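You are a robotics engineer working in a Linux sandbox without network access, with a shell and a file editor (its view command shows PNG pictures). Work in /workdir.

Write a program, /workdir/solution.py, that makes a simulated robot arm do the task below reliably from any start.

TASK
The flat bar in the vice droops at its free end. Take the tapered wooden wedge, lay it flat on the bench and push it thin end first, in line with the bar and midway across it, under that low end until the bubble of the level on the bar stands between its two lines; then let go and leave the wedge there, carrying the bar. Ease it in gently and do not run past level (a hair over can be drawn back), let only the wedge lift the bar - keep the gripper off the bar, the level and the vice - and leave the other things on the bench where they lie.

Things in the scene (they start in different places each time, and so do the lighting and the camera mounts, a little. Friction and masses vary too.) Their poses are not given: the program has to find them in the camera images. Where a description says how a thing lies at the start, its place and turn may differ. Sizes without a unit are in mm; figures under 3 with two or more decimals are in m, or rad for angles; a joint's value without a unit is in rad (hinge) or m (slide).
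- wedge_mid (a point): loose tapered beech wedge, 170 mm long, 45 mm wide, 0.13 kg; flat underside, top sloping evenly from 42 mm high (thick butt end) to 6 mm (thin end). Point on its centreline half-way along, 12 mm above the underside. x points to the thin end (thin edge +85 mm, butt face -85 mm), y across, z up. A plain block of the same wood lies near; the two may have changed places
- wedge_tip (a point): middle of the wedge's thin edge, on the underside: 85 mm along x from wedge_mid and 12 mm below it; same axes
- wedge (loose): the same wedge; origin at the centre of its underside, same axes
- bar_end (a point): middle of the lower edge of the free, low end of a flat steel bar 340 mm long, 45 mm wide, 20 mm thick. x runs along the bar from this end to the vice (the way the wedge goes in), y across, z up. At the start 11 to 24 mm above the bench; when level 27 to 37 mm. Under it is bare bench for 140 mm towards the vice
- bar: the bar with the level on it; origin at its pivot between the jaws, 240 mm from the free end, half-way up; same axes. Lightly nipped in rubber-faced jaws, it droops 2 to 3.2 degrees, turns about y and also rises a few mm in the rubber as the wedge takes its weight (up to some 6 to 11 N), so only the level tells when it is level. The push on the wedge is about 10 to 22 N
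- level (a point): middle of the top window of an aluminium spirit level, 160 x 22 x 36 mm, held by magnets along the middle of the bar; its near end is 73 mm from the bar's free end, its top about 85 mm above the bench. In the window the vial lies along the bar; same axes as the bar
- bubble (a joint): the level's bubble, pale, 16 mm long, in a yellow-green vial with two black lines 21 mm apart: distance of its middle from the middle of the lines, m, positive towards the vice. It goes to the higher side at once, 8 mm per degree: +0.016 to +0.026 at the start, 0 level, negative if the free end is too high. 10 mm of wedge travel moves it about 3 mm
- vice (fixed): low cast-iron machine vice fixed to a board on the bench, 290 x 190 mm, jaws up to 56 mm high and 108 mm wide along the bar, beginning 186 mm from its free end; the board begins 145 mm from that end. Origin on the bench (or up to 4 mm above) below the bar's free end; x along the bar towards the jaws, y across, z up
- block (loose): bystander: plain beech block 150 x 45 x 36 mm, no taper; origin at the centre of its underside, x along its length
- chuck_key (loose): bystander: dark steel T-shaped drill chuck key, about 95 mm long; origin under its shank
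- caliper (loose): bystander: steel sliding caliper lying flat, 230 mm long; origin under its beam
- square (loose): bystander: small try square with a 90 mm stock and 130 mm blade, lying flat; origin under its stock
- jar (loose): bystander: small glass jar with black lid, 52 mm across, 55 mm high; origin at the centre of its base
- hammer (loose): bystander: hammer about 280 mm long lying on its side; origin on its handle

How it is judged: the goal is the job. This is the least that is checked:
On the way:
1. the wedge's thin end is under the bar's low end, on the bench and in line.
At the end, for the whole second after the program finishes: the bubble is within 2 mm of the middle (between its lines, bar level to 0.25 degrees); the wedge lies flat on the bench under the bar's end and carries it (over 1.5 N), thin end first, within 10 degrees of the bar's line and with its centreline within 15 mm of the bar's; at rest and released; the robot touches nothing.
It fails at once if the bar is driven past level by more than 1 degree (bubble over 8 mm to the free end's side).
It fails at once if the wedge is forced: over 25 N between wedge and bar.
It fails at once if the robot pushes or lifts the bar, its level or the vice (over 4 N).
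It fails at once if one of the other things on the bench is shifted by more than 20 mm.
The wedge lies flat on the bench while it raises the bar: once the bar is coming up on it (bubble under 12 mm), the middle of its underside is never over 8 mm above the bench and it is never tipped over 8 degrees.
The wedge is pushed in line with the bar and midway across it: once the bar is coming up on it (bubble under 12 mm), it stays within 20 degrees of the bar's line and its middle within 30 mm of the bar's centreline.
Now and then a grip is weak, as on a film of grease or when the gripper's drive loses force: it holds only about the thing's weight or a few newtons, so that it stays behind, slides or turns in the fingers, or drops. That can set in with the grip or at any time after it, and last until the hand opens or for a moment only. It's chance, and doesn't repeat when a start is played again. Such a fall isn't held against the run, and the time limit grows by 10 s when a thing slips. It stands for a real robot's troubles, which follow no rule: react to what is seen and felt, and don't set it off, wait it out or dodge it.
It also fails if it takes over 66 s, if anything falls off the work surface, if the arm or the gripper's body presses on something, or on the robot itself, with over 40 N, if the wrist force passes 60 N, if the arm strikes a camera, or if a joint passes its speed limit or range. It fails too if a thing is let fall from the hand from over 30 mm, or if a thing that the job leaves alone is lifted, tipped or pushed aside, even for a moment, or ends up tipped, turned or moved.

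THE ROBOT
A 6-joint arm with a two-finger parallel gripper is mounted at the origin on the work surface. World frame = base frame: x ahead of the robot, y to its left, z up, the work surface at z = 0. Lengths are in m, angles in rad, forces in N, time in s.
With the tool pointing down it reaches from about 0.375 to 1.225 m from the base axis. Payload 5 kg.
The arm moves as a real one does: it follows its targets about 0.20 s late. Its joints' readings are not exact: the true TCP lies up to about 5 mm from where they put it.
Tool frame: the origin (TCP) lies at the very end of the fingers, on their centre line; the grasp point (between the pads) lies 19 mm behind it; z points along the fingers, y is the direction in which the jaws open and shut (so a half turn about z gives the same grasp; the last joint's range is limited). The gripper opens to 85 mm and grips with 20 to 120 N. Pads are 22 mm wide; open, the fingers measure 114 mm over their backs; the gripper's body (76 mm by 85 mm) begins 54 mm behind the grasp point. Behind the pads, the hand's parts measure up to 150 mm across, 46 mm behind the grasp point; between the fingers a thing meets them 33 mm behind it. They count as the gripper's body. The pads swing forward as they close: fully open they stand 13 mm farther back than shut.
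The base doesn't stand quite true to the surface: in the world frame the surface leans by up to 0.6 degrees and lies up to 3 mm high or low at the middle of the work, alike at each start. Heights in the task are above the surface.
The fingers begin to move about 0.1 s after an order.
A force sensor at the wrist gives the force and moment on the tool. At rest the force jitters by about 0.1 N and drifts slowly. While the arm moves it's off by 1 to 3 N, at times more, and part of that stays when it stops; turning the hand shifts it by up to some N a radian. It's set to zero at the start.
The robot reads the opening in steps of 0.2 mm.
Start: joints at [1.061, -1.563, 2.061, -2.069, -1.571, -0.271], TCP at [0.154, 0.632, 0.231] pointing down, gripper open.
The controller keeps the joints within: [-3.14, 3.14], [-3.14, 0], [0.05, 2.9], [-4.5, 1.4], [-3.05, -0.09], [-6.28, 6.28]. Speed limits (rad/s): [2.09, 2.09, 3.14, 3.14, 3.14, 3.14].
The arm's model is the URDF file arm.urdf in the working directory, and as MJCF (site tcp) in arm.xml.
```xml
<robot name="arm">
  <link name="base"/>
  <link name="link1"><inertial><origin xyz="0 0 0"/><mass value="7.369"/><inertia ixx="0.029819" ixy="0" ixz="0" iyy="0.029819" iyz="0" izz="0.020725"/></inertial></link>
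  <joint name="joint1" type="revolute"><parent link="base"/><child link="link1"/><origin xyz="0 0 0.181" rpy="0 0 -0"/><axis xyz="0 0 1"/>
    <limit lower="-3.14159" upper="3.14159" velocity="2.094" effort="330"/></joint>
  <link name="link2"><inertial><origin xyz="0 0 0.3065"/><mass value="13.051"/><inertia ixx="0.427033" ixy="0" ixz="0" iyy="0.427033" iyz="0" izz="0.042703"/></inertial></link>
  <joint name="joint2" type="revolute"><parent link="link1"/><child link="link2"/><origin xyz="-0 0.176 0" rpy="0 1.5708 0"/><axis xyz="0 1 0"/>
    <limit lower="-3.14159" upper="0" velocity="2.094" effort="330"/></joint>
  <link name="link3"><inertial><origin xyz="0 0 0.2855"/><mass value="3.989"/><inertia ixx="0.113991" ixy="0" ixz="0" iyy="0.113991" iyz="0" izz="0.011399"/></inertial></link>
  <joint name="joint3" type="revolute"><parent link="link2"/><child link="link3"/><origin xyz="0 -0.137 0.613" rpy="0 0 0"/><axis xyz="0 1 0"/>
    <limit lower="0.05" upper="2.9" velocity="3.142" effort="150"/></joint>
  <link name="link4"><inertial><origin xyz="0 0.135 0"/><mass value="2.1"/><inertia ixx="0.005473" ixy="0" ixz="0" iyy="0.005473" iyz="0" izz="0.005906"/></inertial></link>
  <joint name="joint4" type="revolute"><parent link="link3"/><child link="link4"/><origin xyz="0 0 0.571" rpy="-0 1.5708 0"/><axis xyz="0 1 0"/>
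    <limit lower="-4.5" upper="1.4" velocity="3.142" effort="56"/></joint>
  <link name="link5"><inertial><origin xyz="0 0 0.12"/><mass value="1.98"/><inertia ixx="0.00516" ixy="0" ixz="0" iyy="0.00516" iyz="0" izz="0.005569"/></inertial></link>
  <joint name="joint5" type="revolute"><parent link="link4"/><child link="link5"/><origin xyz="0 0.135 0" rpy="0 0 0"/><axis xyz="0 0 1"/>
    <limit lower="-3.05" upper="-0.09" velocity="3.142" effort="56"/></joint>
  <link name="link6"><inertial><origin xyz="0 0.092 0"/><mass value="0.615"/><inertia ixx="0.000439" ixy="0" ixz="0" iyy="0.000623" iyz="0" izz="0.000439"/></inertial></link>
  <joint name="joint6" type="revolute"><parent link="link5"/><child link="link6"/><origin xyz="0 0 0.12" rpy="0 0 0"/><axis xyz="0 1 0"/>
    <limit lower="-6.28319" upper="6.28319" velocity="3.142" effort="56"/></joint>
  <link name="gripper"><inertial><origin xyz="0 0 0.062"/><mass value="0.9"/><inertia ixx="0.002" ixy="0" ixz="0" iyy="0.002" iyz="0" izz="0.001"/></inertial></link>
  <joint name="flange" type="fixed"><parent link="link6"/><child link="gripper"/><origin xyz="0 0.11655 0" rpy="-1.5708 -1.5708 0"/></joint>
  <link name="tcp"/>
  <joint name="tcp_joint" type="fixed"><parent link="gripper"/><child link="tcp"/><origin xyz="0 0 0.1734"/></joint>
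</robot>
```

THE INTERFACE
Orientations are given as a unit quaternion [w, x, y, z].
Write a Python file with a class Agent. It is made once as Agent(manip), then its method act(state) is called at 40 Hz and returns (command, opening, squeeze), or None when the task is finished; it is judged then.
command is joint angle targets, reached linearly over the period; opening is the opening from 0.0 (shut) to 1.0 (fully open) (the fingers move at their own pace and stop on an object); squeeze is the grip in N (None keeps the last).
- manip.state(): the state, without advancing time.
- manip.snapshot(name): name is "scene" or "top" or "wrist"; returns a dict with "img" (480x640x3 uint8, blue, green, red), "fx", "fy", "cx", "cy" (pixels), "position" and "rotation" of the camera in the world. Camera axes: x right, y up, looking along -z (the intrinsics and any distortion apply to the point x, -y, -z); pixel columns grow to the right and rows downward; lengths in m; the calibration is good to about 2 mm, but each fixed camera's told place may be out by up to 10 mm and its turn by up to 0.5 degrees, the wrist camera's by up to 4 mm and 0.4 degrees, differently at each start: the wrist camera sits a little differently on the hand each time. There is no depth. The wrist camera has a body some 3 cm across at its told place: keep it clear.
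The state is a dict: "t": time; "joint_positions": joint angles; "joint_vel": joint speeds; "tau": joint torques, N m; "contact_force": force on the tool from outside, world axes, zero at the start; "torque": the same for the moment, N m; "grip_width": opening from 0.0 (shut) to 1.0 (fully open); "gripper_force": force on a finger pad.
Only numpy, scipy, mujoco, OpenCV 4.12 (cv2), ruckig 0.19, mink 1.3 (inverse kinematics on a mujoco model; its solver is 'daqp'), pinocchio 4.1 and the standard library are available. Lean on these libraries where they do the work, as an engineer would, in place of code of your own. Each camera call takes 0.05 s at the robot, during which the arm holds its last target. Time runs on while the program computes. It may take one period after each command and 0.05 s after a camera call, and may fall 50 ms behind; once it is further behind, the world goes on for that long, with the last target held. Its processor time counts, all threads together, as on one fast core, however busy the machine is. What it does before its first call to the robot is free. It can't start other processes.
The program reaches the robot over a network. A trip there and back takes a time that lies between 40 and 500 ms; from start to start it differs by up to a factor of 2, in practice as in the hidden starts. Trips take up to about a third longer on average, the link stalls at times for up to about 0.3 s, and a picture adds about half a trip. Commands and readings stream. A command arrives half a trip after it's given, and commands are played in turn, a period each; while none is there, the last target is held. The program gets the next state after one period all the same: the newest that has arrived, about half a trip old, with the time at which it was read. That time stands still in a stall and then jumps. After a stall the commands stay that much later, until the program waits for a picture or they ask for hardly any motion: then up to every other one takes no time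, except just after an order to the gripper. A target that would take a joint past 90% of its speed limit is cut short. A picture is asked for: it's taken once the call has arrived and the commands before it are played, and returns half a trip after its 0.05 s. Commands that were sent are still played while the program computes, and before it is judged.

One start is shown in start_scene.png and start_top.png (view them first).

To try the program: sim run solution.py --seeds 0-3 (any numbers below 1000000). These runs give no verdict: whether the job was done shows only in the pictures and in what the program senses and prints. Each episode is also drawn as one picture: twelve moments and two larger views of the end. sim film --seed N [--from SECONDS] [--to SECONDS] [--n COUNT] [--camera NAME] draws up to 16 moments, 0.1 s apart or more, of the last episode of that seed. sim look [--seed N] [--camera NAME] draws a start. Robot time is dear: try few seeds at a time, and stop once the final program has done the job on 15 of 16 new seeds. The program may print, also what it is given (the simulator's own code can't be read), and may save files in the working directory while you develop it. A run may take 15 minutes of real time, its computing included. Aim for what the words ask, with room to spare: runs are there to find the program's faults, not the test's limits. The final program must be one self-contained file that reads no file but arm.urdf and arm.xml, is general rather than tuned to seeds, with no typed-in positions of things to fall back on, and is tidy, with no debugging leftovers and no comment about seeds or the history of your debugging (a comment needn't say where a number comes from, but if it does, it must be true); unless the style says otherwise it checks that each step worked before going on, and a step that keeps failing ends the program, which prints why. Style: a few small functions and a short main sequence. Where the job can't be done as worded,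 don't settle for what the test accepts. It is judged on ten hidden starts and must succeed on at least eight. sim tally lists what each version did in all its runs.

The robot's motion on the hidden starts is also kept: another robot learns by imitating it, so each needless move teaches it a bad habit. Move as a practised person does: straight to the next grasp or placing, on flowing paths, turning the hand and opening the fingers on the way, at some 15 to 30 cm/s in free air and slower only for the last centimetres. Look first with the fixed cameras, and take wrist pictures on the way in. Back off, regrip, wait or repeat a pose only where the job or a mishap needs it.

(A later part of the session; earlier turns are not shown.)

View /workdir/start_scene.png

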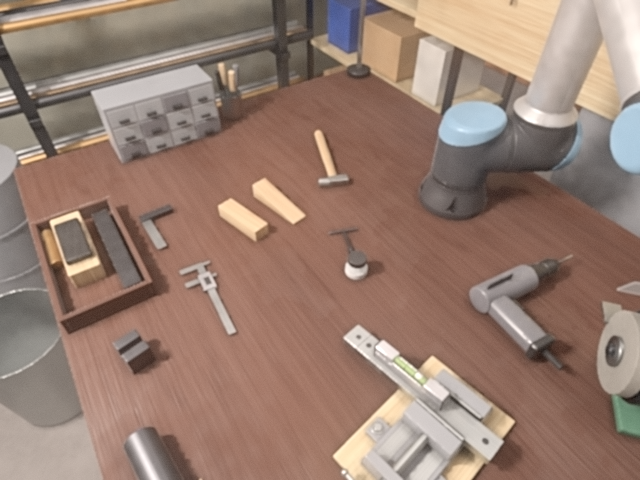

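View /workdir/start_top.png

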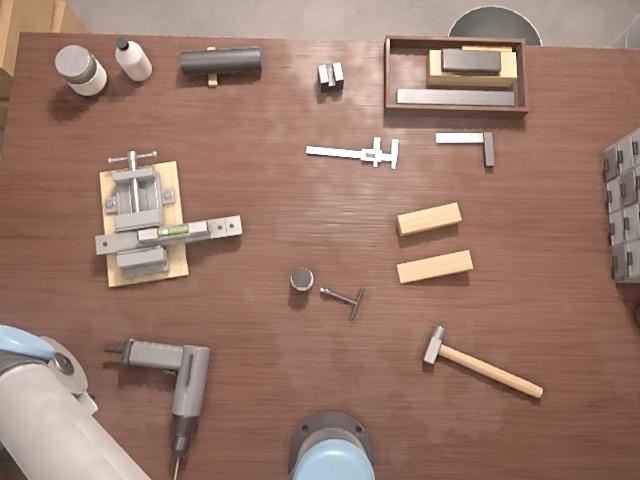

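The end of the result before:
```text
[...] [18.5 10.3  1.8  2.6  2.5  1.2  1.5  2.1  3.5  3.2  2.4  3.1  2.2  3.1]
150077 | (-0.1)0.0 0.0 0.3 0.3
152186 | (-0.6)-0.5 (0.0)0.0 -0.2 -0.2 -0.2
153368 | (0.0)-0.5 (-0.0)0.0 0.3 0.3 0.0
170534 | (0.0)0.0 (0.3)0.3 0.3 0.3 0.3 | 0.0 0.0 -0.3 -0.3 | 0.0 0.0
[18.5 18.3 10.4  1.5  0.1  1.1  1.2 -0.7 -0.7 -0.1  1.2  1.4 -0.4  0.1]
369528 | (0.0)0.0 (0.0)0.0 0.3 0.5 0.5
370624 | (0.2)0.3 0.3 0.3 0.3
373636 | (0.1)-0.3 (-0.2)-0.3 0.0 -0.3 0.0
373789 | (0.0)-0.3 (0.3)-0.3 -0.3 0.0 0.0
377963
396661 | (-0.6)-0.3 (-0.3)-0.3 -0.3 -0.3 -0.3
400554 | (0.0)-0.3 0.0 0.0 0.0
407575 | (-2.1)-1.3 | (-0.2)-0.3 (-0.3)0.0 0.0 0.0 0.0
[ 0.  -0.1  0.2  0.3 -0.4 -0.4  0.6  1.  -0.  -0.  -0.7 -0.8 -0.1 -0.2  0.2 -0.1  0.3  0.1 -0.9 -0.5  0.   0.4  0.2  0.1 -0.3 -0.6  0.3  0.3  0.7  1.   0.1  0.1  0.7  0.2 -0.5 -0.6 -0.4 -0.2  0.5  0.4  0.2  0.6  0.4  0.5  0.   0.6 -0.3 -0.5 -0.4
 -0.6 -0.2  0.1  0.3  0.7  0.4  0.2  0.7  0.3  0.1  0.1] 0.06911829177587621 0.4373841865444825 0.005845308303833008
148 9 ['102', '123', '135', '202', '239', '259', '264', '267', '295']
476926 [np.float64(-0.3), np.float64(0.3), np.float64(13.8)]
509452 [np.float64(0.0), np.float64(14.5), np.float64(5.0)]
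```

```bash
cd /workdir; sed -n 1,62p solution.py; python -m pyflakes solution.py 2>/dev/null; awk 'length>120' solution.py; sim run solution.py --seeds 7000-7015
```

```text
"""Level a drooping bar by easing a wedge under its free end.

A pose is (x, y, z, yaw). The wedge's pose is that of the middle of its butt's lower edge, with x
towards the thin end. The bar's is the point on the bench below its free end, with x towards the
vice. The hand's pose is the pose of a wedge held in it. Steps are generators that yield once per
control period.
"""
from collections import deque
from itertools import combinations, product

import cv2
import mink
import mujoco
import numpy as np
import ruckig
from scipy.ndimage import map_coordinates
from scipy.optimize import least_squares
from scipy.spatial.transform import Rotation
from scipy.special import ndtr

PERIOD = 0.025
ATTEMPTS = 4

# The hand holds the very butt and leans back: clear of the bar and of the top camera's view of the vial.
LEAN = np.radians(15)
TCP_ON_WEDGE = np.array([0.012, 0, 0.018])
FULL_OPENING = 0.085
FINGER_THICKNESS = 0.0145
SQUEEZE = 40.0
PUSH_LIMIT, PRESS_LIMIT = 24.0, 38.0    # N, along and onto the bench

WEDGE_LENGTH, WEDGE_WIDTH, WEDGE_WEIGHT = 0.170, 0.045, 1.3
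# Depths: where the butt is along the bar's line, from the bar's free end.
LAY_DOWN_AT = -0.182        # the thin edge is just short of the bar
FIRST_STROKE_TO = -0.085    # short of level even for the lowest bar
STRAIGHT_FROM = -0.065      # a wedge brought in slantwise is in line from here on
DEEPEST = -0.018            # any deeper and the fingers would be at the bar

PRESS = 5.0                 # on the bench, N, so that the wedge slides flat
BUBBLE_PER_TRAVEL = 0.36    # a little above the true ratio, so that a stroke ends short of level
BUBBLE_AIM, BUBBLE_ACCEPT = 0.0005, 0.0013


class Failure(Exception):
    """The job cannot go on."""


class Slip(Exception):
    """The wedge is no longer held as it was taken."""


# ---------------------------------------------------------------- geometry

def prism(x0, x1, width, bottom, top0, top1):
    """Corners of a solid whose top slopes from top0 at x0 to top1 at x1."""
    return np.array([[x, y, z] for x, top in ((x0, top0), (x1, top1))
                     for y in (-width / 2, width / 2) for z in (bottom, top)])


WEDGE = [prism(0, WEDGE_LENGTH, WEDGE_WIDTH, 0, 0.042, 0.006)]
BLOCK = [prism(0, 0.150, 0.045, 0, 0.036, 0.036)]
BAR = [prism(0, 0.240, 0.045, 0.025, 0.037, 0.048), prism(0.073, 0.233, 0.022, 0.040, 0.076, 0.083)]
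seed 7000: ran (19.85 s, 0.07 s of it while the program computed)
  peaks (forces smoothed over 0.04 s; joint_speed as a share of its limit): {'wrist_N': 17.16, 'joint_speed': 0.22}
  printed:
    wedge released, bubble at +0.4 mm
seed 7001: ran (20.36 s, 0.07 s of it while the program computed)
  peaks (forces smoothed over 0.04 s; joint_speed as a share of its limit): {'wrist_N': 15.42, 'joint_speed': 0.24}
  printed:
    wedge released, bubble at -0.1 mm
seed 7002: ran (18.47 s, 0.07 s of it while the program computed)
  peaks (forces smoothed over 0.04 s; joint_speed as a share of its limit): {'wrist_N': 15.23, 'joint_speed': 0.21}
  printed:
    wedge released, bubble at -0.0 mm
seed 7003: ran (20.62 s, 0.06 s of it while the program computed)
  peaks (forces smoothed over 0.04 s; joint_speed as a share of its limit): {'wrist_N': 23.6, 'joint_speed': 0.22}
  printed:
    wedge released, bubble at +0.2 mm
seed 7004: ran (18.98 s, 0.1 s of it while the program computed)
  peaks (forces smoothed over 0.04 s; joint_speed as a share of its limit): {'wrist_N': 19.53, 'joint_speed': 0.22}
  printed:
    wedge released, bubble at -0.2 mm
seed 7005: ran (18.37 s, 0.06 s of it while the program computed)
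  peaks (forces smoothed over 0.04 s; joint_speed as a share of its limit): {'wrist_N': 12.75, 'joint_speed': 0.21}
  printed:
    wedge released, bubble at +0.4 mm
seed 7006: ran (24.7 s, 0.09 s of it while the program computed)
  peaks (forces smoothed over 0.04 s; joint_speed as a share of its limit): {'wrist_N': 21.4, 'joint_speed': 0.25}
  printed:
    taking the wedge again: the wedge left the fingers
    wedge released, bubble at -0.1 mm
seed 7007: ran (18.27 s, 0.07 s of it while the program computed)
  peaks (forces smoothed over 0.04 s; joint_speed as a share of its limit): {'wrist_N': 16.81, 'joint_speed': 0.22}
  printed:
    wedge released, bubble at +0.0 mm
seed 7008: ran (20.15 s, 0.07 s of it while the program computed)
  peaks (forces smoothed over 0.04 s; joint_speed as a share of its limit): {'wrist_N': 15.18, 'joint_speed': 0.22}
  printed:
    wedge released, bubble at -0.0 mm
seed 7009: ran (27.02 s, 0.09 s of it while the program computed)
  peaks (forces smoothed over 0.04 s; joint_speed as a share of its limit): {'wrist_N': 40.95, 'joint_speed': 0.25}
  printed:
    taking the wedge again: the wedge sagged in the fingers
    taking the wedge again: the hand met too much resistance
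    wedge released, bubble at +0.1 mm
seed 7010: ran (23.38 s, 0.07 s of it while the program computed)
  peaks (forces smoothed over 0.04 s; joint_speed as a share of its limit): {'wrist_N': 17.57, 'joint_speed': 0.24}
  printed:
    taking the wedge again: the wedge slid in the fingers
    wedge released, bubble at +0.4 mm
seed 7011: ran (19.0 s, 0.07 s of it while the program computed)
  peaks (forces smoothed over 0.04 s; joint_speed as a share of its limit): {'wrist_N': 17.72, 'joint_speed': 0.25}
  printed:
    wedge released, bubble at +0.5 mm
seed 7012: ran (20.18 s, 0.06 s of it while the program computed)
  peaks (forces smoothed over 0.04 s; joint_speed as a share of its limit): {'wrist_N': 19.88, 'joint_speed': 0.22}
  printed:
    wedge released, bubble at +0.7 mm
seed 7013: ran (19.41 s, 0.07 s of it while the program computed)
  peaks (forces smoothed over 0.04 s; joint_speed as a share of its limit): {'wrist_N': 20.23, 'joint_speed': 0.24}
  printed:
    wedge released, bubble at +0.2 mm
seed 7014: ran (19.67 s, 0.11 s of it while the program computed)
  peaks (forces smoothed over 0.04 s; joint_speed as a share of its limit): {'wrist_N': 18.81, 'joint_speed': 0.21}
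  printed:
    wedge released, bubble at -0.4 mm
seed 7015: ran (19.71 s, 0.18 s of it while the program computed)
  peaks (forces smoothed over 0.04 s; joint_speed as a share of its limit): {'wrist_N': 19.39, 'joint_speed': 0.21}
  printed:
    wedge released, bubble at +0.2 mm
seed 7000 drawn, picture: /workdir/pics/film_62_7000.png
seed 7001 drawn, picture: /workdir/pics/film_62_7001.png
seed 7002 drawn, picture: /workdir/pics/film_62_7002.png
seed 7003 drawn, picture: /workdir/pics/film_62_7003.png
seed 7004 drawn, picture: /workdir/pics/film_62_7004.png
seed 7005 drawn, picture: /workdir/pics/film_62_7005.png
seed 7006 drawn, picture: /workdir/pics/film_62_7006.png
seed 7007 drawn, picture: /workdir/pics/film_62_7007.png
seed 7008 drawn, picture: /workdir/pics/film_62_7008.png
seed 7009 drawn, picture: /workdir/pics/film_62_7009.png
seed 7010 drawn, picture: /workdir/pics/film_62_7010.png
seed 7011 drawn, picture: /workdir/pics/film_62_7011.png
seed 7012 drawn, picture: /workdir/pics/film_62_7012.png
seed 7013 drawn, picture: /workdir/pics/film_62_7013.png
seed 7014 drawn, picture: /workdir/pics/film_62_7014.png
seed 7015 drawn, picture: /workdir/pics/film_62_7015.png
16 run
```

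```bash
cd /workdir && ls pics | tail -30; sim tally | tail -30; cat solution.py
```

View /workdir/pics/film_62_7009.png

```text
film_62_7000.png
film_62_7001.png
film_62_7002.png
film_62_7003.png
film_62_7004.png
film_62_7005.png
film_62_7006.png
film_62_7007.png
film_62_7008.png
film_62_7009.png
film_62_7010.png
film_62_7011.png
film_62_7012.png
film_62_7013.png
film_62_7014.png
film_62_7015.png
look_1.png
look_2.png
look_3.png
look_4.png
look_5.png
look_6.png
m.png
m_scene.png
m_top.png
t.png
v.png
w.png
z_scene.png
z_top.png
version 1, cap.py: 2 runs, on seeds 0-1; peak wrist force 0 N, highest fall 0 mm, largest shift of a thing to be left alone 0 mm
version 2, cap.py: 10 runs, on seeds 2-11; peak wrist force 0 N, highest fall 0 mm, largest shift of a thing to be left alone 0 mm
version 3, explore.py: 1 runs, on seeds 0; peak wrist force 22 N, highest fall 0 mm, largest shift of a thing to be left alone 12 mm
version 4, dev.py: 4 runs, on seeds 0-3; peak wrist force 17 N, highest fall 0 mm, largest shift of a thing to be left alone 0 mm
version 5, dev.py: 8 runs, on seeds 4-11; peak wrist force 16 N, highest fall 0 mm, largest shift of a thing to be left alone 0 mm
version 6, inj1.py: 2 runs, on seeds 3-4; peak wrist force 14 N, highest fall 28 mm, largest shift of a thing to be left alone 0 mm
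version 7, inj2.py: 1 runs, on seeds 2; peak wrist force 12 N, highest fall 0 mm, largest shift of a thing to be left alone 0 mm
version 8, inj3.py: 1 runs, on seeds 5; peak wrist force 12 N, highest fall 0 mm, largest shift of a thing to be left alone 0 mm
version 9, dev.py: 5 runs, on seeds 102,143,206,269,289; peak wrist force 20 N, highest fall 0 mm, largest shift of a thing to be left alone 3 mm
version 10, dev.py: 4 runs, on seeds 136,143,206,223; peak wrist force 21 N, highest fall 0 mm, largest shift of a thing to be left alone 0 mm
version 11, dev.py: 8 runs, on seeds 500-507; peak wrist force 19 N, highest fall 0 mm, largest shift of a thing to be left alone 0 mm
version 12, solution.py as it stands: 16 runs, on seeds 7000-7015; peak wrist force 41 N, highest fall 0 mm, largest shift of a thing to be left alone 1 mm
"""Level a drooping bar by easing a wedge under its free end.

A pose is (x, y, z, yaw). The wedge's pose is that of the middle of its butt's lower edge, with x
towards the thin end. The bar's is the point on the bench below its free end, with x towards the
vice. The hand's pose is the pose of a wedge held in it. Steps are generators that yield once per
control period.
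"""
from collections import deque
from itertools import combinations, product

import cv2
import mink
import mujoco
import numpy as np
import ruckig
from scipy.ndimage import map_coordinates
from scipy.optimize import least_squares
from scipy.spatial.transform import Rotation
from scipy.special import ndtr

PERIOD = 0.025
ATTEMPTS = 4

# The hand holds the very butt and leans back: clear of the bar and of the top camera's view of the vial.
LEAN = np.radians(15)
TCP_ON_WEDGE = np.array([0.012, 0, 0.018])
FULL_OPENING = 0.085
FINGER_THICKNESS = 0.0145
SQUEEZE = 40.0
PUSH_LIMIT, PRESS_LIMIT = 24.0, 38.0    # N, along and onto the bench

WEDGE_LENGTH, WEDGE_WIDTH, WEDGE_WEIGHT = 0.170, 0.045, 1.3
# Depths: where the butt is along the bar's line, from the bar's free end.
LAY_DOWN_AT = -0.182        # the thin edge is just short of the bar
FIRST_STROKE_TO = -0.085    # short of level even for the lowest bar
STRAIGHT_FROM = -0.065      # a wedge brought in slantwise is in line from here on
DEEPEST = -0.018            # any deeper and the fingers would be at the bar

PRESS = 5.0                 # on the bench, N, so that the wedge slides flat
BUBBLE_PER_TRAVEL = 0.36    # a little above the true ratio, so that a stroke ends short of level
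BUBBLE_AIM, BUBBLE_ACCEPT = 0.0005, 0.0013


class Failure(Exception):
    """The job cannot go on."""


class Slip(Exception):
    """The wedge is no longer held as it was taken."""


# ---------------------------------------------------------------- geometry

def prism(x0, x1, width, bottom, top0, top1):
    """Corners of a solid whose top slopes from top0 at x0 to top1 at x1."""
    return np.array([[x, y, z] for x, top in ((x0, top0), (x1, top1))
                     for y in (-width / 2, width / 2) for z in (bottom, top)])


WEDGE = [prism(0, WEDGE_LENGTH, WEDGE_WIDTH, 0, 0.042, 0.006)]
BLOCK = [prism(0, 0.150, 0.045, 0, 0.036, 0.036)]
BAR = [prism(0, 0.240, 0.045, 0.025, 0.037, 0.048), prism(0.073, 0.233, 0.022, 0.040, 0.076, 0.083)]
VIAL = np.array([0.153, 0, 0.078])


def place(points, pose):
    """World coordinates of points given in the frame of a pose."""
    c, s = np.cos(pose[3]), np.sin(pose[3])
    return np.asarray(points) @ [[c, s, 0], [-s, c, 0], [0, 0, 1]] + pose[:3]


def local(points, pose):
    """Coordinates of world points in the frame of a pose."""
    return place(points - pose[:3], [0, 0, 0, -pose[3]])


def shifted(pose, x=0.0, y=0.0, z=0.0, turn=0.0):
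    """A pose moved along its own axes."""
    return np.r_[place([x, y, z], pose), pose[3] + turn]


def at_height(pose, z):
    return np.array([pose[0], pose[1], z, pose[3]])


def wrapped(angle, period=2 * np.pi):
    return (angle + period / 2) % period - period / 2


def difference(start, end):
    """From one pose to another, turning the short way."""
    return np.r_[end[:3] - start[:3], wrapped(end[3] - start[3])]


def grid(xs, ys, z):
    x, y = np.meshgrid(xs, ys)
    return np.dstack([x, y, np.full_like(x, z)])


# ---------------------------------------------------------------- vision

class View:
    """A picture with its camera's geometry. Wood and vial are yellower than the bench, steel less red."""

    def __init__(self, shot):
        self.blue, self.green, self.red = cv2.split(shot["img"].astype(np.float32))
        self.yellow = self.green - self.blue
        self.eye = np.array(shot["position"])
        self.axes = Rotation.from_quat(shot["rotation"], scalar_first=True).as_matrix() * [1, -1, -1]
        self.focal = np.array([shot["fx"], shot["fy"]])
        self.centre = np.array([shot["cx"], shot["cy"]])

    def hue(self):
        """How much yellower in hue than the bench each pixel is, in degrees. Shadows hardly change it."""
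        hue = np.degrees(np.arctan2(self.yellow, self.red - self.green))
        return hue - np.median(hue[::8, ::8][(self.red - self.blue)[::8, ::8] > 18])

    def wood(self):
        """Mask of the pale wood, with its edges about half-way to the bench's colour."""
        excess = self.yellow - np.median(self.yellow[::8, ::8])
        cut = np.maximum(6, 0.45 * cv2.dilate(excess, np.ones((7, 7), np.uint8)))
        return morph(morph((excess > cut) & (self.hue() > 5), cv2.MORPH_OPEN, 3), cv2.MORPH_CLOSE, 3)

    def redness(self):
        return (self.red - self.green) / (self.red + self.green + 10)

    def project(self, points):
        seen = (points - self.eye) @ self.axes
        return seen[..., :2] / seen[..., 2:] * self.focal + self.centre

    def onto(self, pixels, z):
        """Where the rays through the pixels meet the plane at height z."""
        flat = (pixels - self.centre) / self.focal
        rays = np.c_[flat, np.ones(len(flat))] @ self.axes.T
        return self.eye + rays * (z - self.eye[2]) / rays[:, 2:]


def sample(channel, pixels):
    return map_coordinates(channel, [pixels[..., 1], pixels[..., 0]], float, order=1, mode="nearest")


def morph(mask, operation, size):
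    disc = cv2.getStructuringElement(cv2.MORPH_ELLIPSE, (size, size))
    return cv2.morphologyEx(mask.astype(np.uint8), operation, disc) > 0


def outlines(mask, min_area):
    found = cv2.findContours(mask.astype(np.uint8), cv2.RETR_EXTERNAL, cv2.CHAIN_APPROX_NONE)[0]
    return [c[:, 0] for c in found if cv2.contourArea(c) >= min_area]


def rectangle(points):
    """Pose, length and width of the smallest rectangle round some points, seen from above."""
    centre, (a, b), degrees = cv2.minAreaRect(points[:, :2].astype(np.float32))
    return np.r_[centre, 0, np.radians(degrees + 90 * (a < b))], max(a, b), min(a, b)


def outside(view, corners, pixels):
    """How far each pixel lies outside the silhouette of a convex solid."""
    flat = view.project(corners)
    hull = flat[cv2.convexHull(flat.astype(np.float32), returnPoints=False)[:, 0]]
    edge = np.roll(hull, -1, 0) - hull
    normal = edge[:, ::-1] * [1, -1] / np.linalg.norm(edge, axis=1, keepdims=True)
    return (pixels @ normal.T - (hull * normal).sum(1)).max(1)


def fit(view, shape, outline, guess):
    """The pose, at the guess's height, at which a shape's silhouette matches an outline, and each pixel's misfit."""
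    def misfit(values):
        pose = np.insert(values, 2, guess[2])
        return np.min([outside(view, place(part, pose), outline) for part in shape], axis=0) + 0.5

    best = least_squares(misfit, np.delete(guess, 2), loss="cauchy", x_scale="jac", max_nfev=25)
    return np.insert(best.x, 2, guess[2]), np.abs(best.fun)


def wood_near(view, point):
    """Outline of the piece of wood nearest a point."""
    pixel = tuple(view.project(point))
    return max(outlines(view.wood(), 200), key=lambda outline: cv2.pointPolygonTest(outline, pixel, True))


def find_wood(top, scene):
    """Poses of the wedge and the block. The wedge is the longer; both cameras tell which end is thin."""
    pieces = []
    for outline in outlines(top.wood(), 600):
        points = top.onto(outline, 0.02)
        middle, length, width = rectangle(points)
        filled = cv2.contourArea(points[:, :2].astype(np.float32)) / (length * width)
        if 0.135 < length < 0.21 and 0.035 < width < 0.07 and filled > 0.77:
            pieces.append((length, outline, middle))
    if len(pieces) < 2:
        raise Failure("the wedge and the block are not both in sight")
    pair = min(combinations(pieces, 2), key=lambda two: np.linalg.norm(two[0][2][:2] - two[1][2][:2]))
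    (_, block_outline, block_middle), (_, outline, middle) = sorted(pair, key=lambda piece: piece[0])
    block, _ = fit(top, BLOCK, block_outline, shifted(block_middle, x=-0.075))
    side = wood_near(scene, place([0, 0, 0.02], middle))
    ways = [fit(top, WEDGE, outline, shifted(shifted(middle, turn=turn), x=-WEDGE_LENGTH / 2)) for turn in (0, np.pi)]
    wedge, _ = min(ways, key=lambda way: way[1].mean() + fit(scene, WEDGE, side, way[0])[1].clip(0, 3).mean())
    return wedge, block


def find_wedge_below(wrist, expected, block):
    """The wedge's pose from the wrist camera, or None. Its thin end may be hidden under the bar."""
    found = []
    for outline in outlines(wrist.wood(), 1500):
        points = wrist.onto(outline, 0.035)
        middle, _, width = rectangle(points)
        x, y, _ = local(middle[:3], block)
        if width > 0.07 or (-0.02 < x < 0.17 and abs(y) < 0.04):
            continue
        middle[3] = expected[3] + wrapped(middle[3] - expected[3], np.pi / 2)
        pose, misfit = fit(wrist, WEDGE, outline[::3], shifted(middle, x=local(points, middle)[:, 0].min()))
        if np.mean(misfit < 4) > 0.55:
            found.append(pose)
    return min(found, key=lambda pose: np.linalg.norm(pose[:2] - expected[:2]), default=None)


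def find_vials(top):
    """Rough poses of the yellow-green things of the vial's size, the clearly green ones first."""
    yellow = (top.yellow > np.median(top.yellow[::8, ::8]) + 10) & (top.red < 250)
    for greener in (2, -8):
        for outline in outlines(morph(yellow & (top.green > top.red + greener), cv2.MORPH_CLOSE, 7), 30):
            pose, length, width = rectangle(top.onto(outline, VIAL[2]))
            if 0.035 < length < 0.10 and width < 0.023:
                yield pose


def find_bar(top):
    """The bar's pose: its free end lies beyond the vial, on the side away from the vice's board."""
    redness, wood = top.redness(), top.wood()
    patch = grid(np.linspace(-0.11, 0.11, 45), np.linspace(-0.11, 0.11, 45), 0.01)
    for vial in find_vials(top):
        board = sample(wood, top.project(place(patch, vial))) > 0.5
        guess = shifted(shifted(vial, turn=np.pi * (patch[board][:, 0].sum() < 0)), x=-VIAL[0])
        beside = place(grid(np.linspace(-0.05, 0.12, 20), [-0.05, 0.05], 0), guess)
        steel = morph(redness < 0.6 * np.median(sample(redness, top.project(beside))), cv2.MORPH_OPEN, 5)
        on_bar = tuple(top.project(place([0.05, 0, 0.04], guess)))
        outline = max(outlines(steel, 0), key=lambda o: cv2.pointPolygonTest(o, on_bar, True))
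        x, y, _ = local(top.onto(outline, 0.03), guess).T
        outline = outline[(x > -0.03) & (x < 0.125) & (abs(y) < 0.05)]
        if len(outline) > 80:
            bar, misfit = fit(top, BAR, outline, guess)
            if np.median(misfit) < 1.3:
                return bar
    raise Failure("the bar with its level is not in sight")


def find_clutter(top, bar, block):
    """Points on top of the things to be left alone: the jar, the block and the lower steel tools."""
    def relative(channel):
        levels = np.clip(channel, 1, 255).astype(np.uint8)
        return levels / cv2.medianBlur(levels, 61)

    colour, redness = relative(top.red - top.blue), relative(800 * top.redness())
    not_wood = ~morph(top.wood(), cv2.MORPH_DILATE, 3)
    grey = morph((colour < 0.6) & (redness < 0.7) & not_wood, cv2.MORPH_OPEN, 2)
    thin_ends = (colour < 0.8) & (redness < 0.85) & not_wood & morph(grey, cv2.MORPH_DILATE, 15)
    bulky = morph(grey, cv2.MORPH_OPEN, 17)
    jar = top.onto(np.argwhere(bulky)[:, ::-1], 0.055)
    tools = top.onto(np.argwhere(thin_ends & ~bulky)[:, ::-1], 0.008) + [0, 0, 0.012]
    points = np.vstack([jar, tools])
    x, y, _ = local(points, bar).T
    points = points[((x < -0.01) | (abs(y) > 0.035)) & (x < 0.1) & (x > -0.8) & (abs(y) < 0.4)]
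    block_top = grid(np.linspace(0, 0.15, 31), np.linspace(-0.0225, 0.0225, 10), 0.036)
    return np.vstack([points, place(block_top.reshape(-1, 3), block)])


def read_bubble(top, bar):
    """The bubble's distance from the vial's middle, or None.

    The colour along the vial gives its ends and, as a dip, the bubble; the arm may shade one side, so
    each side has its own strength. The dip is averaged with the bubble's sharper bright spot.
    """
    along, across = np.arange(-50.0, 51), np.arange(-14.0, 15)      # mm
    pixels = top.project(place(grid(along, across, 0) / 1000 + VIAL, bar))
    greenness = sample(2 * top.green - top.red - top.blue, pixels)[:, abs(along) < 30].mean(1)
    pixels = pixels[abs(across - across[greenness.argmax()]) <= 2]
    colour, pale = sample(top.yellow, pixels).mean(0), sample(top.blue, pixels).mean(0)
    colour = (colour - colour.min()) / max(np.ptp(colour), 10)

    def misfit(values):
        dip_at, middle, half, blur, spread, dip, base, near, far = values
        vial = ndtr((half - abs(along - middle)) / blur) * (near + (far - near) * ndtr((along - dip_at) / 5))
        return base + vial * (1 - dip * np.exp(-0.5 * ((along - dip_at) / spread) ** 2)) - colour

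    inner = abs(along) < 25
    best = least_squares(misfit, [along[inner][colour[inner].argmin()], 0, 35, 4.5, 6, 0.7, 0, 1, 1], max_nfev=40)
< truncated lines 331-397 >
...self, clutter):
        """The least gap on the way in. The fingers pass over the low tools, and widen at the jar's height."""
        points = np.array([local(clutter, self.pose(depth)) for depth in np.linspace(self.start, -0.025, 17)])
        tall = clutter[:, 2] > 0.03
        fingers = WEDGE_WIDTH / 2 + FINGER_THICKNESS + 0.005 * (clutter[tall, 2] > 0.05)
        return min(gap(points, 0, WEDGE_LENGTH, WEDGE_WIDTH / 2), gap(points[:, tall], -0.012, 0.024, fingers))


def choose_lane(bar, clutter):
    """The lane nearest the bar's line that leaves enough room, or else the roomiest."""
    x, y, _ = local(clutter, bar).T
    near = clutter[(x > -0.25) & (abs(y) < 0.17)]
    best, most = None, -0.003
    for shift, slant in sorted(product(np.linspace(-1, 1, 9), np.linspace(-1, 1, 17)),
                               key=lambda shares: abs(shares[0]) + 0.7 * abs(shares[1])):
        lane = Lane(bar, shift, slant)
        room = lane.room(near)
        if room > 0.007:
            return lane
        if room > most:
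            best, most = lane, room
    if best is None:
        raise Failure("something that must stay where it lies is in the wedge's way, close to the bar's end")
    return best


def tallest_between(start, end, clutter):
    """Height of the tallest thing that the wedge or the fingers pass over on a straight carry."""
    tallest = 0.0
    for pose in np.linspace(start, start + difference(start, end), 30):
        x, y, _ = local(clutter, pose).T
        under = (x > -0.02) & (x < WEDGE_LENGTH + 0.012) & (abs(y) < np.where(x < 0.04, 0.05, 0.035))
        tallest = max(tallest, clutter[under, 2].max(initial=0))
    return tallest


def opening_for(wedge, clutter):
    """As wide as is useful, but narrower when something lies beside the wedge's butt."""
    x, y, _ = local(clutter, wedge).T
    nearest = abs(y[(x > -0.025) & (x < 0.045)]).min(initial=1.0)
    return np.clip(2 * (nearest - FINGER_THICKNESS - 0.005), 0.055, 0.068)


def ramp(length, speed):
    """The share of a jerk-limited move that is done at the end of each period."""
    goal, path = ruckig.InputParameter(1), ruckig.Trajectory(1)
    length = max(length, 1e-5)
    goal.target_position, goal.max_velocity = [length], [speed]
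    goal.max_acceleration, goal.max_jerk = [0.8], [5.0]
    ruckig.Ruckig(1).calculate(goal, path)
    times = np.linspace(0, path.duration, int(path.duration / PERIOD) + 2)[1:]
    return np.array([path.at_time(t)[0][0] for t in times]) / length


def blended(start, legs, overlap=10):
    """Poses along straight legs (end, speed). Each starts some periods before the last ends, rounding the corner."""
    steps, here = np.zeros((0, 4)), start
    for end, speed in legs:
        move = difference(here, end)
        leg = np.outer(np.diff(ramp(np.linalg.norm(move * [1, 1, 1, 0.2]), speed), prepend=0), move)
        shared = min(overlap, len(steps), len(leg))
        leg[:shared] += steps[len(steps) - shared:]
        steps, here = np.vstack([steps[:len(steps) - shared], leg]), end
    return start + steps.cumsum(0)


# ---------------------------------------------------------------- robot

class Robot:
    """The newest readings, the current targets, and the basic motions."""

    def __init__(self, manip):
        self.manip = manip
        self.arm = mink.Configuration(mujoco.MjModel.from_xml_path("arm.xml"))
        self.task = mink.FrameTask("tcp", "site", position_cost=1.0, orientation_cost=1.0)
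        self.forces = deque(maxlen=3)
        self.state = self.joints = self.hand = None
        self.opening = FULL_OPENING
        self.holding = False
        self.unloaded = 0.0     # the vertical force read with the wedge held clear of the bench

    def sense(self, state):
        self.state = state
        self.forces.append(state["contact_force"])
        if self.joints is None:
            self.joints = np.array(state["joint_positions"])

    def force(self):
        return np.mean(self.forces, axis=0)

    def width(self):
        return self.state["grip_width"] * FULL_OPENING

    def between_fingers(self):
        """Whether the fingers still stand the wedge's width apart."""
        return abs(self.width() - WEDGE_WIDTH) < 0.007

    def look(self, camera):
        view = View(self.manip.snapshot(camera))
        self.state = self.manip.state()
        return view

    def tcp(self, joints):
        self.arm.update(joints)
        return self.arm.get_transform_frame_to_world("tcp", "site").translation()

    def lag(self):
        """From the hand's target to where it is."""
        return self.tcp(self.state["joint_positions"]) - self.tcp(self.joints)

    def solve(self, hand):
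        turn = mink.SO3.from_rpy_radians(np.pi, -LEAN, hand[3])
        self.task.set_target(mink.SE3.from_rotation_and_translation(turn, place(TCP_ON_WEDGE, hand)))
        self.arm.update(self.joints)
        for _ in range(60):
            step = mink.solve_ik(self.arm, [self.task], 1.0, "daqp", damping=1e-6)
            self.arm.integrate_inplace(step, 0.2 / max(0.2, abs(step).max()))
            if np.linalg.norm(self.task.compute_error(self.arm)) < 1e-5:
                return self.arm.q.copy()
        raise Failure("a pose is out of reach")

    def halt(self):
        """Take the target back to where the hand is."""
        self.hand = self.hand + np.r_[self.lag(), 0]
        self.joints = self.solve(self.hand)

    def step(self, hand):
        """Aim at a pose for one period, unless the wedge is gone or the hand has run into something."""
        if self.holding and not self.between_fingers():
            raise Slip("the wedge left the fingers")
        if np.linalg.norm(self.force()[:2]) > PUSH_LIMIT or self.force()[2] > PRESS_LIMIT:
            self.halt()
            yield from self.settle(0.01)
            raise Slip("the hand met too much resistance")
        self.hand, self.joints = hand, self.solve(hand)
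        yield

    def swing(self, hand, speed):
        """A long move through free air, in joint space."""
        start, end = self.joints, self.solve(hand)
        track = np.array([self.tcp(joints) for joints in np.linspace(start, end, 12)])
        for share in ramp(np.linalg.norm(np.diff(track, axis=0), axis=1).sum(), speed):
            self.joints = start + share * (end - start)
            yield
        self.hand = hand

    def glide(self, *legs):
        for hand in blended(self.hand, legs):
            yield from self.step(hand)

    def slide(self, poses):
        """Move along the bench, rising or sinking to keep a light pressure on it."""
        for hand in poses:
            if self.state["gripper_force"] < SQUEEZE / 3:
                raise Slip("the grip went slack")
            excess = self.force()[2] - self.unloaded - PRESS
            yield from self.step(at_height(hand, self.hand[2] + 9e-5 * excess * PERIOD))

    def lower(self, force, floor):
        """Sink, creeping for the last millimetres. True if the bench pushes back before the floor is reached."""
        while self.force()[2] < self.unloaded + force:
            if self.hand[2] < floor:
                return False
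            rate = np.clip(5 * (self.hand[2] - 0.003), 0.004, 0.03)
            yield from self.step(shifted(self.hand, z=-rate * PERIOD))
        self.halt()
        return True

    def wait_until(self, done, seconds):
        for _ in range(round(seconds / PERIOD)):
            if done():
                return True
            yield
        return False

    def speed(self):
        joints = self.state["joint_positions"]
        return np.linalg.norm(self.tcp(joints + PERIOD * self.state["joint_vel"]) - self.tcp(joints)) / PERIOD

    def settle(self, speed):
        """Let the arm, which follows late, arrive and slow down below a speed."""
        yield
        near = 0.003 + speed / 5
        yield from self.wait_until(lambda: self.speed() < speed and np.linalg.norm(self.lag()) < near, 0.8)


# ---------------------------------------------------------------- steps

class Site:
    """Where things are: as the top camera sees them, plus the offset from its view to the hand's readings."""

    def __init__(self, top, scene):
        self.wedge, self.block = find_wood(top, scene)
        self.bar_in_top_view = find_bar(top)
        self.clutter = find_clutter(top, self.bar_in_top_view, self.block)
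        self.lane = choose_lane(self.bar_in_top_view, self.clutter)
        self.offset = np.zeros(4)

    def shift(self, by):
        by = np.array([by[0], by[1], 0, 0])
        self.offset, self.block, self.lane.line = self.offset + by, self.block + by, self.lane.line + by
        self.clutter = self.clutter + by[:3]

    def align(self, top, hand):
        """Renew the offset from the held wedge, whose thin half the top camera sees next to the bar."""
        expected, thin_half = hand - self.offset, [0.12, 0, 0.015]
        seen, misfit = fit(top, WEDGE, wood_near(top, place(thin_half, expected)), expected)
        error = place(thin_half, expected) - place(thin_half, seen)
        if np.mean(misfit < 1.5) > 0.6 and np.linalg.norm(error) < 0.012:
            self.shift(error)


def above(wedge):
    """The pose from which the wrist camera sees the whole wedge."""
    return shifted(at_height(wedge, 0.12), x=0.035)


def sight_wedge(robot, site, expected):
    """Find the wedge with the wrist camera, moving only if its butt is not well in view."""
    for _ in range(4):
        yield from robot.settle(0.06)
        wedge = find_wedge_below(robot.look("wrist"), expected, site.block)
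        if wedge is None:
            yield from robot.glide((shifted(robot.hand, x=-0.04, z=0.05), 0.2))
            continue
        ahead, aside, _ = local(robot.hand[:3], wedge)
        if -0.04 < ahead < 0.062 and abs(aside) < 0.03:
            return wedge
        yield from robot.glide((above(wedge), 0.2))
    raise Failure("the wrist camera does not find the wedge lying flat")


def sight_bubble(robot, site):
    for _ in range(4):
        bubble = read_bubble(robot.look("top"), site.bar_in_top_view)
        if bubble is not None:
            return bubble
    raise Failure("the bubble cannot be read")


def grasp(robot, site, wedge):
    """Take the wedge by its butt, closing slowly at the last so as not to knock it against the bench."""
    robot.opening = opening_for(wedge, site.clutter)
    yield from robot.glide((wedge, 0.2))
    yield from robot.settle(0.04)
    robot.unloaded = robot.force()[2] - WEDGE_WEIGHT
    for opening in np.linspace(WEDGE_WIDTH + 0.008, WEDGE_WIDTH - 0.002, 8):
        robot.opening = opening
        yield
    robot.opening = 0.0
    firm = yield from robot.wait_until(lambda: robot.state["gripper_force"] > SQUEEZE / 2, 0.8)
    if not (firm and robot.between_fingers()):
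        raise Slip("the fingers did not close firmly on the wedge")
    robot.holding = True
    return GripWatch(robot.look("wrist"), robot.hand)


def lay_in_lane(robot, site, watch):
    """Carry the wedge, no higher than needed, and lay it flat in front of the bar."""
    start, end = robot.hand, site.lane.pose(site.lane.start)
    tallest = tallest_between(start, end, site.clutter)
    height = tallest + 0.016
    legs = [(at_height(start, height), 0.2), (at_height(end, height), 0.25), (at_height(end, 0.012), 0.15)]
    if tallest > 0:
        yield from robot.glide(legs.pop(0))
        watch.check(robot.look("wrist"), in_air=True)
    yield from robot.glide(*legs)
    yield from robot.settle(0.05)
    watch.check(robot.look("wrist"), in_air=True)
    site.align(robot.look("top"), robot.hand + np.r_[robot.lag(), 0])
    yield from robot.glide((at_height(site.lane.pose(site.lane.start), 0.007), 0.03))
    robot.unloaded = robot.force()[2]
    if not (yield from robot.lower(force=6, floor=-0.008)):
        raise Slip("the wedge does not bear on the bench")


def push_level(robot, site, watch):
    """Push in ever shorter strokes, checking the grip and reading the bubble after each."""
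    stroke = max(FIRST_STROKE_TO - site.lane.depth(robot.hand), 0)
    for _ in range(8):
        depth = site.lane.depth(robot.hand)
        if depth + stroke > DEEPEST:
            raise Failure("the wedge is all the way in and the bar is still not level")
        astray = difference(site.lane.pose(depth), robot.hand)
        shares = ramp(abs(stroke) + np.linalg.norm(astray[:2]), np.clip(abs(stroke), 0.01, 0.04))
        yield from robot.slide(site.lane.pose(depth + share * stroke) + (1 - share) * astray for share in shares)
        yield from robot.settle(0.02)
        watch.check(robot.look("wrist"), in_air=False)
        bubble = sight_bubble(robot, site)
        if abs(bubble) < BUBBLE_AIM:
            return
        stroke = bubble / BUBBLE_PER_TRAVEL
    raise Failure("the bubble does not settle between its lines")


def set_down(robot):
    """After a slip, bring what is still in the fingers down to the bench."""
    if robot.holding and robot.between_fingers() and robot.hand[2] > 0.005:
        robot.holding = False
        yield from robot.lower(force=10, floor=0.002)


def let_go(robot, height):
    """Open the fingers just clear of the wedge and withdraw upwards, away from the bar."""
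    robot.holding = False
    robot.opening = WEDGE_WIDTH + 0.008
    if not (yield from robot.wait_until(lambda: robot.width() > WEDGE_WIDTH + 0.004, 1.5)):
        raise Failure("the fingers do not open")
    yield from robot.glide((shifted(at_height(robot.hand, height), x=-0.015), 0.2))


def main(robot):
    site = Site(robot.look("top"), robot.look("scene"))
    yield from robot.swing(above(site.wedge), 0.28)
    wedge = yield from sight_wedge(robot, site, site.wedge)
    site.shift(wedge - site.wedge)
    for _ in range(ATTEMPTS):
        try:
            watch = yield from grasp(robot, site, wedge)
            if not site.lane.holds(wedge):
                yield from lay_in_lane(robot, site, watch)
            yield from push_level(robot, site, watch)
            yield from let_go(robot, 0.07)
            bubble = sight_bubble(robot, site)
            print(f"wedge released, bubble at {bubble * 1000:+.1f} mm")
            if abs(bubble) < BUBBLE_ACCEPT:
                return
        except Slip as slip:
            print(f"taking the wedge again: {slip}")
            yield from set_down(robot)
            yield from let_go(robot, 0.15)
        wedge = yield from sight_wedge(robot, site, robot.hand)
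    raise Failure(f"the bar is not level after {ATTEMPTS} attempts")


class Agent:
    def __init__(self, manip):
        self.robot = Robot(manip)
        self.steps = main(self.robot)

    def act(self, state):
        self.robot.sense(state)
        try:
            next(self.steps)
        except StopIteration:
            return None
        except (Failure, Slip) as failure:
            print(f"giving up: {failure}")
            return None
        return self.robot.joints, self.robot.opening / FULL_OPENING, SQUEEZE
```

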